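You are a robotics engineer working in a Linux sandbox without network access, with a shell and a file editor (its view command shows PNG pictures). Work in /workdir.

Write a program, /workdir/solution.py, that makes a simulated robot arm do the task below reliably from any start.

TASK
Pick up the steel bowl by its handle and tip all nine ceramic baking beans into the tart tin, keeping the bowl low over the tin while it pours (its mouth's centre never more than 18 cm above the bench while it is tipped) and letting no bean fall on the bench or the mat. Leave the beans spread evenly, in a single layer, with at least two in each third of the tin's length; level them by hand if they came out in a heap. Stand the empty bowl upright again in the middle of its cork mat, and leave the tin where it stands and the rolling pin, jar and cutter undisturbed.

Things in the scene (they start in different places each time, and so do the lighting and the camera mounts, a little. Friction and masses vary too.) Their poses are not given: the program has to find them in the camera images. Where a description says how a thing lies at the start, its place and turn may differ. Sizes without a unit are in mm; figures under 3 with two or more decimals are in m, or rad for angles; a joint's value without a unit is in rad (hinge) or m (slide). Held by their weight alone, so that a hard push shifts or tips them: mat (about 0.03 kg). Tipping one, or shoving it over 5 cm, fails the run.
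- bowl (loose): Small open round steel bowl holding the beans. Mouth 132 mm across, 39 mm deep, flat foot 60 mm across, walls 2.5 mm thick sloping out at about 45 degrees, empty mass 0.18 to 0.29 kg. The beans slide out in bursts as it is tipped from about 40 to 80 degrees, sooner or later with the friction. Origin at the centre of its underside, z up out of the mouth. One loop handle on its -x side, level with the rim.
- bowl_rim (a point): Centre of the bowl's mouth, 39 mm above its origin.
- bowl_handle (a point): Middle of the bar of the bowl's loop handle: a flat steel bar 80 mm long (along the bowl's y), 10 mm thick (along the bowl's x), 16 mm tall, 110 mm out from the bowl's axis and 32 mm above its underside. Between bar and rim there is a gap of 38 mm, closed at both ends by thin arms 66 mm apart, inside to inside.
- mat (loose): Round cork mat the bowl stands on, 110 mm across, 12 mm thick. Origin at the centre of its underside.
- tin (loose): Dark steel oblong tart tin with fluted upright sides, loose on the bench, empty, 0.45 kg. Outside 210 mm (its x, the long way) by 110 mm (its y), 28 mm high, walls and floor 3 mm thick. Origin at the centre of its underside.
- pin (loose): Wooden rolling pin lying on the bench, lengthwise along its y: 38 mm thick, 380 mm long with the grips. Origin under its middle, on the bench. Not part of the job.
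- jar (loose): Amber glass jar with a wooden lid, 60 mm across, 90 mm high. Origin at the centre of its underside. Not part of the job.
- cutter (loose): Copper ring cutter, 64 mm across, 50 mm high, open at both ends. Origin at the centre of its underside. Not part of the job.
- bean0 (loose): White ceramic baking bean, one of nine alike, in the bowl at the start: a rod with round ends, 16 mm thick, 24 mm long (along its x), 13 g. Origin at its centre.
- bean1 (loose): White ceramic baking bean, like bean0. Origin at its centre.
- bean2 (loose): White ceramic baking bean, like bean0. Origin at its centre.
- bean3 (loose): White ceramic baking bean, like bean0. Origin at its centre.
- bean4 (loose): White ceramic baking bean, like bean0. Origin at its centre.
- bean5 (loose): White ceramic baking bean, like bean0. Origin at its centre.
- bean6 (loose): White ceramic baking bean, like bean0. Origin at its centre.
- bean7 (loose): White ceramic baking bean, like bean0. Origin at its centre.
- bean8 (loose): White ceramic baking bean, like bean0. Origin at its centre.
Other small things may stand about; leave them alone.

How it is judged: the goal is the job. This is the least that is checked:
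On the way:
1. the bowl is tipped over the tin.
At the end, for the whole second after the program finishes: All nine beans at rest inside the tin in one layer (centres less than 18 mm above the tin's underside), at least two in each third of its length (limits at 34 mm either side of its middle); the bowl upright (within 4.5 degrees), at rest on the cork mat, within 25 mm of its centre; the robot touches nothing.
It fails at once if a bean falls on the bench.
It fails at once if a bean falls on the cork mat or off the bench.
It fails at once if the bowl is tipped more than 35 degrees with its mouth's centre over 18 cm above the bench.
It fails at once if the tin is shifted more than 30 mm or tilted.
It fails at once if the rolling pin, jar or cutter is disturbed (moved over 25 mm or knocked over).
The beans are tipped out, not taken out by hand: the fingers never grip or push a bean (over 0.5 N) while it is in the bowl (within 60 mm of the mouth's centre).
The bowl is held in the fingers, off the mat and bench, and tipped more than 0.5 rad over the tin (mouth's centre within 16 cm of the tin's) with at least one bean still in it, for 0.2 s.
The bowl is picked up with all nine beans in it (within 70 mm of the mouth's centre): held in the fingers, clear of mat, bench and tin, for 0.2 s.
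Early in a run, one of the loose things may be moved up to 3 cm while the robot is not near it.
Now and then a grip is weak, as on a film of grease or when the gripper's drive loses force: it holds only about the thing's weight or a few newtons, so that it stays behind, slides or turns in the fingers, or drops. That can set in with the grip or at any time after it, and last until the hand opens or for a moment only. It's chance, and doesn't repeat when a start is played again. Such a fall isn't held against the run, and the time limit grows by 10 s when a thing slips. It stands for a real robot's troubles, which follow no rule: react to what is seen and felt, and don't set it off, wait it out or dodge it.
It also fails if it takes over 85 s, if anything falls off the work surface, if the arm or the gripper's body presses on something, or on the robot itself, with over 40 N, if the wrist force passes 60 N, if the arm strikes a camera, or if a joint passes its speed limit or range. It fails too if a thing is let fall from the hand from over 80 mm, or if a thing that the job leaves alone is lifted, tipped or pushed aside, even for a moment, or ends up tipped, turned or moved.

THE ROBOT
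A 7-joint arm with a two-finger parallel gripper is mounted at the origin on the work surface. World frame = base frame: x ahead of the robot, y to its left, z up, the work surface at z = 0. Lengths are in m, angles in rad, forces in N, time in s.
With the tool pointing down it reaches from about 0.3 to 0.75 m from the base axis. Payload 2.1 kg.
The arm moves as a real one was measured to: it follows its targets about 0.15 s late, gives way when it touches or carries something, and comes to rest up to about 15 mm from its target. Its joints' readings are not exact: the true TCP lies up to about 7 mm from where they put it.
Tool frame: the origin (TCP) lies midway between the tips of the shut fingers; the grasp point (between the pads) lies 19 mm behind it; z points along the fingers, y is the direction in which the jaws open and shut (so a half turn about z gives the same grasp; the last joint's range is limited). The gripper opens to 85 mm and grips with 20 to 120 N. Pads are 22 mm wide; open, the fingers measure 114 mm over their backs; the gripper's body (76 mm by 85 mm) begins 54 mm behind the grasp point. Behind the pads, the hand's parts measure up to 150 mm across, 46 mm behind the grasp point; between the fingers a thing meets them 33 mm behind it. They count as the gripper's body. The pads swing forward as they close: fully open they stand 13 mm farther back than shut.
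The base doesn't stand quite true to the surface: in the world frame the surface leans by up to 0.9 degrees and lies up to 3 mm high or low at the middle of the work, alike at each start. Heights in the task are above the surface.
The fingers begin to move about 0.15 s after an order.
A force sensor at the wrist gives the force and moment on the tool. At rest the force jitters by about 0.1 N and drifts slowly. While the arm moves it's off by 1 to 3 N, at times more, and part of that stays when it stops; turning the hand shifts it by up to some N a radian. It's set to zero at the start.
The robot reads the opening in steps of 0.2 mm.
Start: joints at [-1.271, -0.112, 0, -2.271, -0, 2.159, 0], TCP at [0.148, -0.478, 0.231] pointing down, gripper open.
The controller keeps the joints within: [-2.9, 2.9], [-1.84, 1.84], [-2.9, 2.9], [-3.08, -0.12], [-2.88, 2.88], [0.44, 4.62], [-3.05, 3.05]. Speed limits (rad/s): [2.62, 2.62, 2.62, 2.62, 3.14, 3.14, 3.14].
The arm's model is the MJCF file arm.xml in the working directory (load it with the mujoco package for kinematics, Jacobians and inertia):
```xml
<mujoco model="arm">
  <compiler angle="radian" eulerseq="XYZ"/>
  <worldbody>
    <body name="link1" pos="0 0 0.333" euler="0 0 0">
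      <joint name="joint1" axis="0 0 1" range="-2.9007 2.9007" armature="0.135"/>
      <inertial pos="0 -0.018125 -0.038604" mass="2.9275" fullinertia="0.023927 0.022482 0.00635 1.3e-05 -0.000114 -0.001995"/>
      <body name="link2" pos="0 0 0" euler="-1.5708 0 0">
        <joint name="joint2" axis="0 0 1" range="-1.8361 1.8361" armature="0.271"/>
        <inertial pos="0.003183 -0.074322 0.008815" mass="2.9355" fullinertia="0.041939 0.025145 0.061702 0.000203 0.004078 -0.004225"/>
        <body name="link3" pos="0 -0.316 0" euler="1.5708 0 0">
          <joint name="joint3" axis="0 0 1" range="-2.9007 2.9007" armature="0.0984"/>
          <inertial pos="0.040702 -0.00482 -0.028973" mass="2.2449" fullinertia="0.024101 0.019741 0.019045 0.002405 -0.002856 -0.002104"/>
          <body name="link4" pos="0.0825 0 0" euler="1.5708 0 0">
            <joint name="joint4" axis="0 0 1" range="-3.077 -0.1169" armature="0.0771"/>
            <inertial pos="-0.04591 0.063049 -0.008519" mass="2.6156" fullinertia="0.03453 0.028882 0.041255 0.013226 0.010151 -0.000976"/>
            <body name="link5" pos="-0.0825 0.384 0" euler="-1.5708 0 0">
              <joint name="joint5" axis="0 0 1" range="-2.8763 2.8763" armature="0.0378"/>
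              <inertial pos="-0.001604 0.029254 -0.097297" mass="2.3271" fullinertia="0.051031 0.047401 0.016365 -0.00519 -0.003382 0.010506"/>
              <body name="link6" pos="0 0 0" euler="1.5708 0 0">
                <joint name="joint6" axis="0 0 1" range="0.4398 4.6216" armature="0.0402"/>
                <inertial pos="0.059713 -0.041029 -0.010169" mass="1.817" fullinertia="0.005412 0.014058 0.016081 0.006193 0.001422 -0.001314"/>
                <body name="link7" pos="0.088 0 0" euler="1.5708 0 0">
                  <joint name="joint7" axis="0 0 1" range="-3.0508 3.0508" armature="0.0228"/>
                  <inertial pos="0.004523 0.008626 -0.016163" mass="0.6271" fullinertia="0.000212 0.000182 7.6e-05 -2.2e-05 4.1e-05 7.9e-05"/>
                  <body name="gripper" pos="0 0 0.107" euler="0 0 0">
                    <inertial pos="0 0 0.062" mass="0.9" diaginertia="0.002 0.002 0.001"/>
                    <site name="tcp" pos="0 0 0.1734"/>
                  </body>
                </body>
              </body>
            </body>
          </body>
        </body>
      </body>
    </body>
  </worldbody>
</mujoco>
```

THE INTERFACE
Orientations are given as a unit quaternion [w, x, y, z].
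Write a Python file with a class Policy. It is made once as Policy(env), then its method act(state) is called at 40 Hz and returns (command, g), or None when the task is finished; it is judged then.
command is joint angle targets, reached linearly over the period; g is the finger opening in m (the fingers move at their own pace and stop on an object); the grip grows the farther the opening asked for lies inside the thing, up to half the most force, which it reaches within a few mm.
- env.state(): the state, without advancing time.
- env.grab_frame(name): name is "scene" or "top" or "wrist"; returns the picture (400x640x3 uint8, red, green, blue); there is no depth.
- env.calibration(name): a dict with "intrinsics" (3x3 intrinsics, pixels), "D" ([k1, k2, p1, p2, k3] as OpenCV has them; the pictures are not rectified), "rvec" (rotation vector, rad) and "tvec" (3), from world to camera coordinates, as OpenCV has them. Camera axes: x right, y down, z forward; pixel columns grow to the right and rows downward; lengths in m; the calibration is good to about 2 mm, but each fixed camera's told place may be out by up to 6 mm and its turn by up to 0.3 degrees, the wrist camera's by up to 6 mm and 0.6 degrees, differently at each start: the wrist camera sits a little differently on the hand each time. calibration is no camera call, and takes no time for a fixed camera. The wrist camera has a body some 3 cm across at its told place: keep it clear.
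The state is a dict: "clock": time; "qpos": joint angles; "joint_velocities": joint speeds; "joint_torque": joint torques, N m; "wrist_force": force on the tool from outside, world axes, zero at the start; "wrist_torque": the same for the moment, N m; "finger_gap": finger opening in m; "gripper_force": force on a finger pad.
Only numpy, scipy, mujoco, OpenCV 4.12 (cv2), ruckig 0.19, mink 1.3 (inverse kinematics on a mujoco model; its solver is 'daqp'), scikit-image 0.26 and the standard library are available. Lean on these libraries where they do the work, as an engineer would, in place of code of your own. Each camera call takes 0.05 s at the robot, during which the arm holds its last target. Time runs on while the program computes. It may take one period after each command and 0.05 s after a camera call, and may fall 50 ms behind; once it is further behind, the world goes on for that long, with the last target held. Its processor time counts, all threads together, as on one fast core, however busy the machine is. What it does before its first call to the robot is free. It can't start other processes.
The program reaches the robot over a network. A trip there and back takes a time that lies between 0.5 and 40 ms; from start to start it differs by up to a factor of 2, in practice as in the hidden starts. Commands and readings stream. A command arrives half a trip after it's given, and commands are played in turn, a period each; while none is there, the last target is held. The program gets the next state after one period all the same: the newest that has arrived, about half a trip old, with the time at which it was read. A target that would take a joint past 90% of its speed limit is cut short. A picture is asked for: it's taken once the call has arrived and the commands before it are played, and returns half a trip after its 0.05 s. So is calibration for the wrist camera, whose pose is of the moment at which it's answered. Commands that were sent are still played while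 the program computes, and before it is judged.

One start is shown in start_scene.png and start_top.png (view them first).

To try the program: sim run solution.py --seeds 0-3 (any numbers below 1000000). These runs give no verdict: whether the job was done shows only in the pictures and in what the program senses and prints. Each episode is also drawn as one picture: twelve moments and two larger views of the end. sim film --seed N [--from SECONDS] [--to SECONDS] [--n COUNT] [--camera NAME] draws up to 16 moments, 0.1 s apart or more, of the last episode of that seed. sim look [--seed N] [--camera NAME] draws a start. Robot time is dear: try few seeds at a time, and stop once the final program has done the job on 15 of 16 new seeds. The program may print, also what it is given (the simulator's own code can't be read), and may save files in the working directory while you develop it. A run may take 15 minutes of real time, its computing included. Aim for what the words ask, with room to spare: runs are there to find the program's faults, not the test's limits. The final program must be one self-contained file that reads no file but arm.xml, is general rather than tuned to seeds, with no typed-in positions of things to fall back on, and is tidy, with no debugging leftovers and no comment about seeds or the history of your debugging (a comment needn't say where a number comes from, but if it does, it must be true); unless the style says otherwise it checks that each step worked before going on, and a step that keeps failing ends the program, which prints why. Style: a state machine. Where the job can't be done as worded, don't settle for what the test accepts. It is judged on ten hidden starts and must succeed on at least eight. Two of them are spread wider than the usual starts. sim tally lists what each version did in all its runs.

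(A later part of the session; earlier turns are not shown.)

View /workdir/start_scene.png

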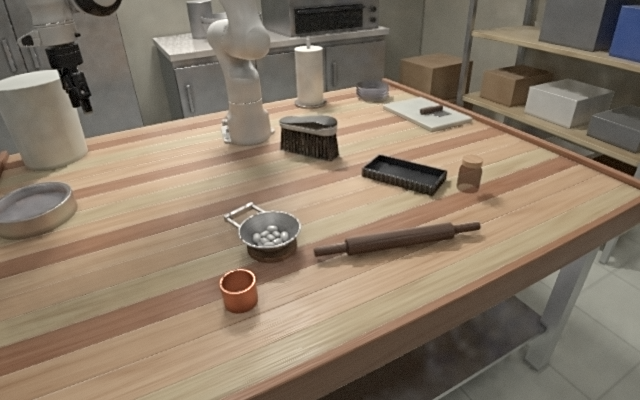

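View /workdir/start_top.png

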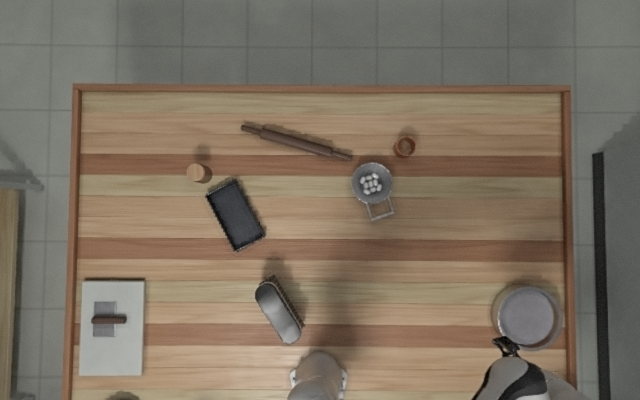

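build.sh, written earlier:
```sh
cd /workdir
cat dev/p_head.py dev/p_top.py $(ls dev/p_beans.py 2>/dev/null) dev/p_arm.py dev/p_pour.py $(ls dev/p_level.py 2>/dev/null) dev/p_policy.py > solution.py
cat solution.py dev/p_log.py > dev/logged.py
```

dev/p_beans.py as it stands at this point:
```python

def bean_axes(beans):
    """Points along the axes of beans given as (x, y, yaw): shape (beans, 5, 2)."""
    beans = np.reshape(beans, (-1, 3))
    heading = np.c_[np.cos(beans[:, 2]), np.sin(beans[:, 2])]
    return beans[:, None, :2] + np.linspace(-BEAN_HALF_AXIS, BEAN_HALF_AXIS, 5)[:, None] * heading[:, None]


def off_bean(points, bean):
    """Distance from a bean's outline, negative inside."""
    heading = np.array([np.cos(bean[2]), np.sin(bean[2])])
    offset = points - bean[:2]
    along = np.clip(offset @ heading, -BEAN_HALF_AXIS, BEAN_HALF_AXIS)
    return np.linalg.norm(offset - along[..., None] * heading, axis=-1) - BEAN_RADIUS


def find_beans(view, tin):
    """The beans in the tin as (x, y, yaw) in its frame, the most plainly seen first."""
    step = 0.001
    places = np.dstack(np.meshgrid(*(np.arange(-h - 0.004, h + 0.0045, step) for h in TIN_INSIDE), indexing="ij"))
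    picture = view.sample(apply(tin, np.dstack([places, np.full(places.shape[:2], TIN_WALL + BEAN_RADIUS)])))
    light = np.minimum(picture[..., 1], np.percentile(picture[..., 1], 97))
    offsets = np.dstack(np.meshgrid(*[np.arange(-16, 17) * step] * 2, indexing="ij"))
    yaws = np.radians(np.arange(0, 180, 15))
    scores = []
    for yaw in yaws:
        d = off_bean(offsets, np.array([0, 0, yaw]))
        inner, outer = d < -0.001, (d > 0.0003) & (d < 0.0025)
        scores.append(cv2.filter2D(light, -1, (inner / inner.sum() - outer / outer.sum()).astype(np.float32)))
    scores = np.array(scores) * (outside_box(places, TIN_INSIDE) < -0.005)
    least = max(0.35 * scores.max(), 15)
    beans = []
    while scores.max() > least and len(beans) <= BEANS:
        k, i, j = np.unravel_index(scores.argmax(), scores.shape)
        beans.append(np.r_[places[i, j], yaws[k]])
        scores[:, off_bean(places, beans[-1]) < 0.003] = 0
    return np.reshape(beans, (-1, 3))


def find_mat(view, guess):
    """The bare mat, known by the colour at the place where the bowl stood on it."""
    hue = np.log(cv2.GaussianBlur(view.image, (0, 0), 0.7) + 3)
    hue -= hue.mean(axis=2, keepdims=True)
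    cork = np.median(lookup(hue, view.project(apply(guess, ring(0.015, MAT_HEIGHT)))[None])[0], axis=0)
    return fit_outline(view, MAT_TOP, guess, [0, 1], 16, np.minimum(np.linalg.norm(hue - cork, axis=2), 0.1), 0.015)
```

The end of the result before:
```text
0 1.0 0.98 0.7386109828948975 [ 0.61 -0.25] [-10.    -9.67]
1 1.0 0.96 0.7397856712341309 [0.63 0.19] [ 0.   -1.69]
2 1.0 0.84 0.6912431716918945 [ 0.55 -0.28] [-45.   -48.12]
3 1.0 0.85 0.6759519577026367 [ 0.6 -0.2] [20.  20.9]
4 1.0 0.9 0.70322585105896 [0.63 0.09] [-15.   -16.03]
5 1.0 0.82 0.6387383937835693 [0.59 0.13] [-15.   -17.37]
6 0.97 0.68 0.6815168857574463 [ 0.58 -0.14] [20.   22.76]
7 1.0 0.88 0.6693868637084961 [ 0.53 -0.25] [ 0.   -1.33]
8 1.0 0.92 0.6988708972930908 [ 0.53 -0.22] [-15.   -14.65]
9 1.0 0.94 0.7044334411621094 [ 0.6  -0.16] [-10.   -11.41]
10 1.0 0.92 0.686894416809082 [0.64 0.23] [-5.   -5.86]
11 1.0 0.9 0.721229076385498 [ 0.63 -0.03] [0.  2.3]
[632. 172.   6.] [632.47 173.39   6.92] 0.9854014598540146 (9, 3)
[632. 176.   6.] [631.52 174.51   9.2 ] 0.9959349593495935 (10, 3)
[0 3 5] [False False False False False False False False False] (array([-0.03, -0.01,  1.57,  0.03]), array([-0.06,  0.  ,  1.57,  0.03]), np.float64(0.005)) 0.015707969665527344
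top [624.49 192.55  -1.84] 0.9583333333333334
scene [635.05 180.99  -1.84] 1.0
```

```bash
cd /workdir; sed -i 's/scores.max(), 15)/scores.max(), 35)/' dev/p_beans.py; sh dev/build.sh; sim run dev/logged.py --seeds 2,4,10
```

```text
seed 2: ran (41.11 s, 2.68 s of it while the program computed)
  peaks (forces smoothed over 0.04 s; joint_speed as a share of its limit): {'wrist_N': 5.19, 'joint_speed': 0.42}
  printed:
    dev/data/r_1799218719.543.pkl
      0.0 s  survey
      0.1 s  inspect_tin
      3.2 s  [ 5.5041 -0.2674 -0.275 ] 0.65 [617.0112  25.806    1.8469] 0.90
      3.4 s  approach
      3.4 s  plan [180. -90.] [ 0.     0.866 -0.5  ]
      5.1 s  [ 562.1204 -309.5028   24.6467] 0.90
      6.7 s  [ 563.0791 -309.1904   23.3017] 0.95
      6.7 s  grip
      8.5 s  lift
      9.8 s  hold 0.92 9.9
      9.8 s  the bowl slipped: it moved in the fingers as it was lifted
      9.8 s  let_go
     10.9 s  release
     12.3 s  search
     13.8 s  tin 0.97 [ 0.6484 -0.7551  0.    ] -0.000
     13.8 s  [ 561.1804 -311.0524   15.7189] 0.6 0.92
     13.8 s  approach
     13.8 s  plan [180. -90.] [ 0.     0.866 -0.5  ]
     15.4 s  [ 562.1096 -312.413    24.3065] 0.90
     16.6 s  [ 563.0665 -311.9566   23.4764] 0.95
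     16.6 s  grip
     18.3 s  lift
     19.6 s  hold 0.97 10.1
     19.6 s  the bowl slipped: it moved in the fingers as it was lifted
     19.6 s  let_go
     20.6 s  release
     22.0 s  search
     23.5 s  tin 0.97 [ 0.8463 -0.8737  0.    ] -0.002
     23.5 s  [ 560.8017 -314.4557   15.8178] 0.6 0.91
     23.5 s  approach
     23.5 s  plan [180. -90.] [ 0.     0.866 -0.5  ]
     25.2 s  [ 561.5671 -315.7496   24.284 ] 0.90
     26.7 s  [ 562.3582 -315.5034   23.4813] 0.94
     26.7 s  grip
     28.5 s  lift
     29.7 s  hold 0.95 9.9
     29.7 s  the bowl slipped: it moved in the fingers as it was lifted
     29.7 s  let_go
     30.8 s  release
     32.2 s  search
     33.6 s  tin 0.97 [ 0.6233 -0.7391  0.    ] -0.001
     33.6 s  [ 561.0584 -317.1995   15.6329] 0.5 0.92
     33.6 s  approach
     33.6 s  plan [180. -90.] [ 0.     0.866 -0.5  ]
     35.2 s  [ 561.739  -318.7039   24.4383] 0.89
     36.8 s  [ 562.58   -318.3665   23.6384] 0.95
     36.8 s  grip
     38.5 s  lift
     39.8 s  hold 0.97 9.7
     39.8 s  giving up: the bowl slipped: it moved in the fingers as it was lifted, after 4 attempts
seed 4: ran (4.56 s, 0.88 s of it while the program computed)
  peaks (forces smoothed over 0.04 s; joint_speed as a share of its limit): {'wrist_N': 2.67, 'joint_speed': 0.47}
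  printed:
    dev/data/r_1799218719.346.pkl
      0.0 s  survey
      0.1 s  inspect_tin
      2.8 s  [-0.3059  0.4701  3.3846] 0.59 [ 660.9122 -281.4086    5.2259] 0.91
      3.0 s  approach
      3.0 s  giving up: there is no way to pour that the arm can reach
seed 10: ran (42.64 s, 2.62 s of it while the program computed)
  peaks (forces smoothed over 0.04 s; joint_speed as a share of its limit): {'wrist_N': 4.14, 'joint_speed': 0.59}
  printed:
    dev/data/r_1799218719.426.pkl
      0.0 s  survey
      0.1 s  inspect_tin
      2.4 s  [4.443  4.2448 1.4137] 0.62 [ 667.2732 -249.4839    3.6161] 0.91
      2.5 s  approach
      2.5 s  plan [180. -75.] [ 0.     -0.9848  0.1736]
      4.9 s  [618.3214 214.0033  14.0145] 0.98
      6.0 s  [617.1619 215.7066  14.842 ] 0.77
      6.0 s  grip
      7.7 s  lift
      9.1 s  hold 0.60 7.6
      9.1 s  the bowl slipped: it moved in the fingers as it was lifted
      9.1 s  let_go
     10.5 s  release
     11.9 s  search
     14.8 s  tin 0.51 [-0.3826 -0.226   0.    ] 0.001
     14.8 s  [619.2528 209.5898  11.6159] 1.5 0.92
     14.8 s  approach
     14.8 s  plan [180. -75.] [ 0.      0.9848 -0.1736]
     16.8 s  [618.4585 210.2437  16.2732] 0.97
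     17.9 s  [618.0044 212.2451  16.8397] 0.98
     17.9 s  grip
     19.6 s  lift
     21.0 s  hold 0.97 13.1
     21.0 s  the bowl slipped: it moved in the fingers as it was lifted
     21.0 s  let_go
     22.3 s  release
     23.8 s  search
     25.1 s  tin 0.49 [-0.1139 -0.0521  0.    ] 0.003
     25.1 s  [620.8496 210.809   11.618 ] 1.3 0.92
     25.1 s  approach
     25.1 s  plan [180. -75.] [ 0.      0.9848 -0.1736]
     26.9 s  [619.8008 211.8402  16.0086] 0.98
     28.0 s  [619.6259 213.2513  16.5618] 0.94
     28.0 s  grip
     29.8 s  lift
     31.1 s  hold 0.97 12.9
     31.1 s  the bowl slipped: it moved in the fingers as it was lifted
     31.1 s  let_go
     32.5 s  release
     34.0 s  search
     35.3 s  tin 0.51 [-0.4789 -0.16    0.    ] 0.001
     35.3 s  [622.3955 211.1651  11.9183] 2.3 0.92
     35.3 s  approach
     35.3 s  plan [180. -75.] [ 0.      0.9848 -0.1736]
     37.1 s  [621.3327 212.6496  15.9108] 0.99
     38.2 s  [621.1392 214.0899  16.3872] 0.95
     38.2 s  grip
     40.0 s  lift
     41.3 s  hold 0.97 14.2
     41.3 s  giving up: the bowl slipped: it moved in the fingers as it was lifted, after 4 attempts
seed 2 drawn, picture: /workdir/pics/film_11_2.png
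seed 4 drawn, picture: /workdir/pics/film_11_4.png
seed 10 drawn, picture: /workdir/pics/film_11_10.png
3 run
```

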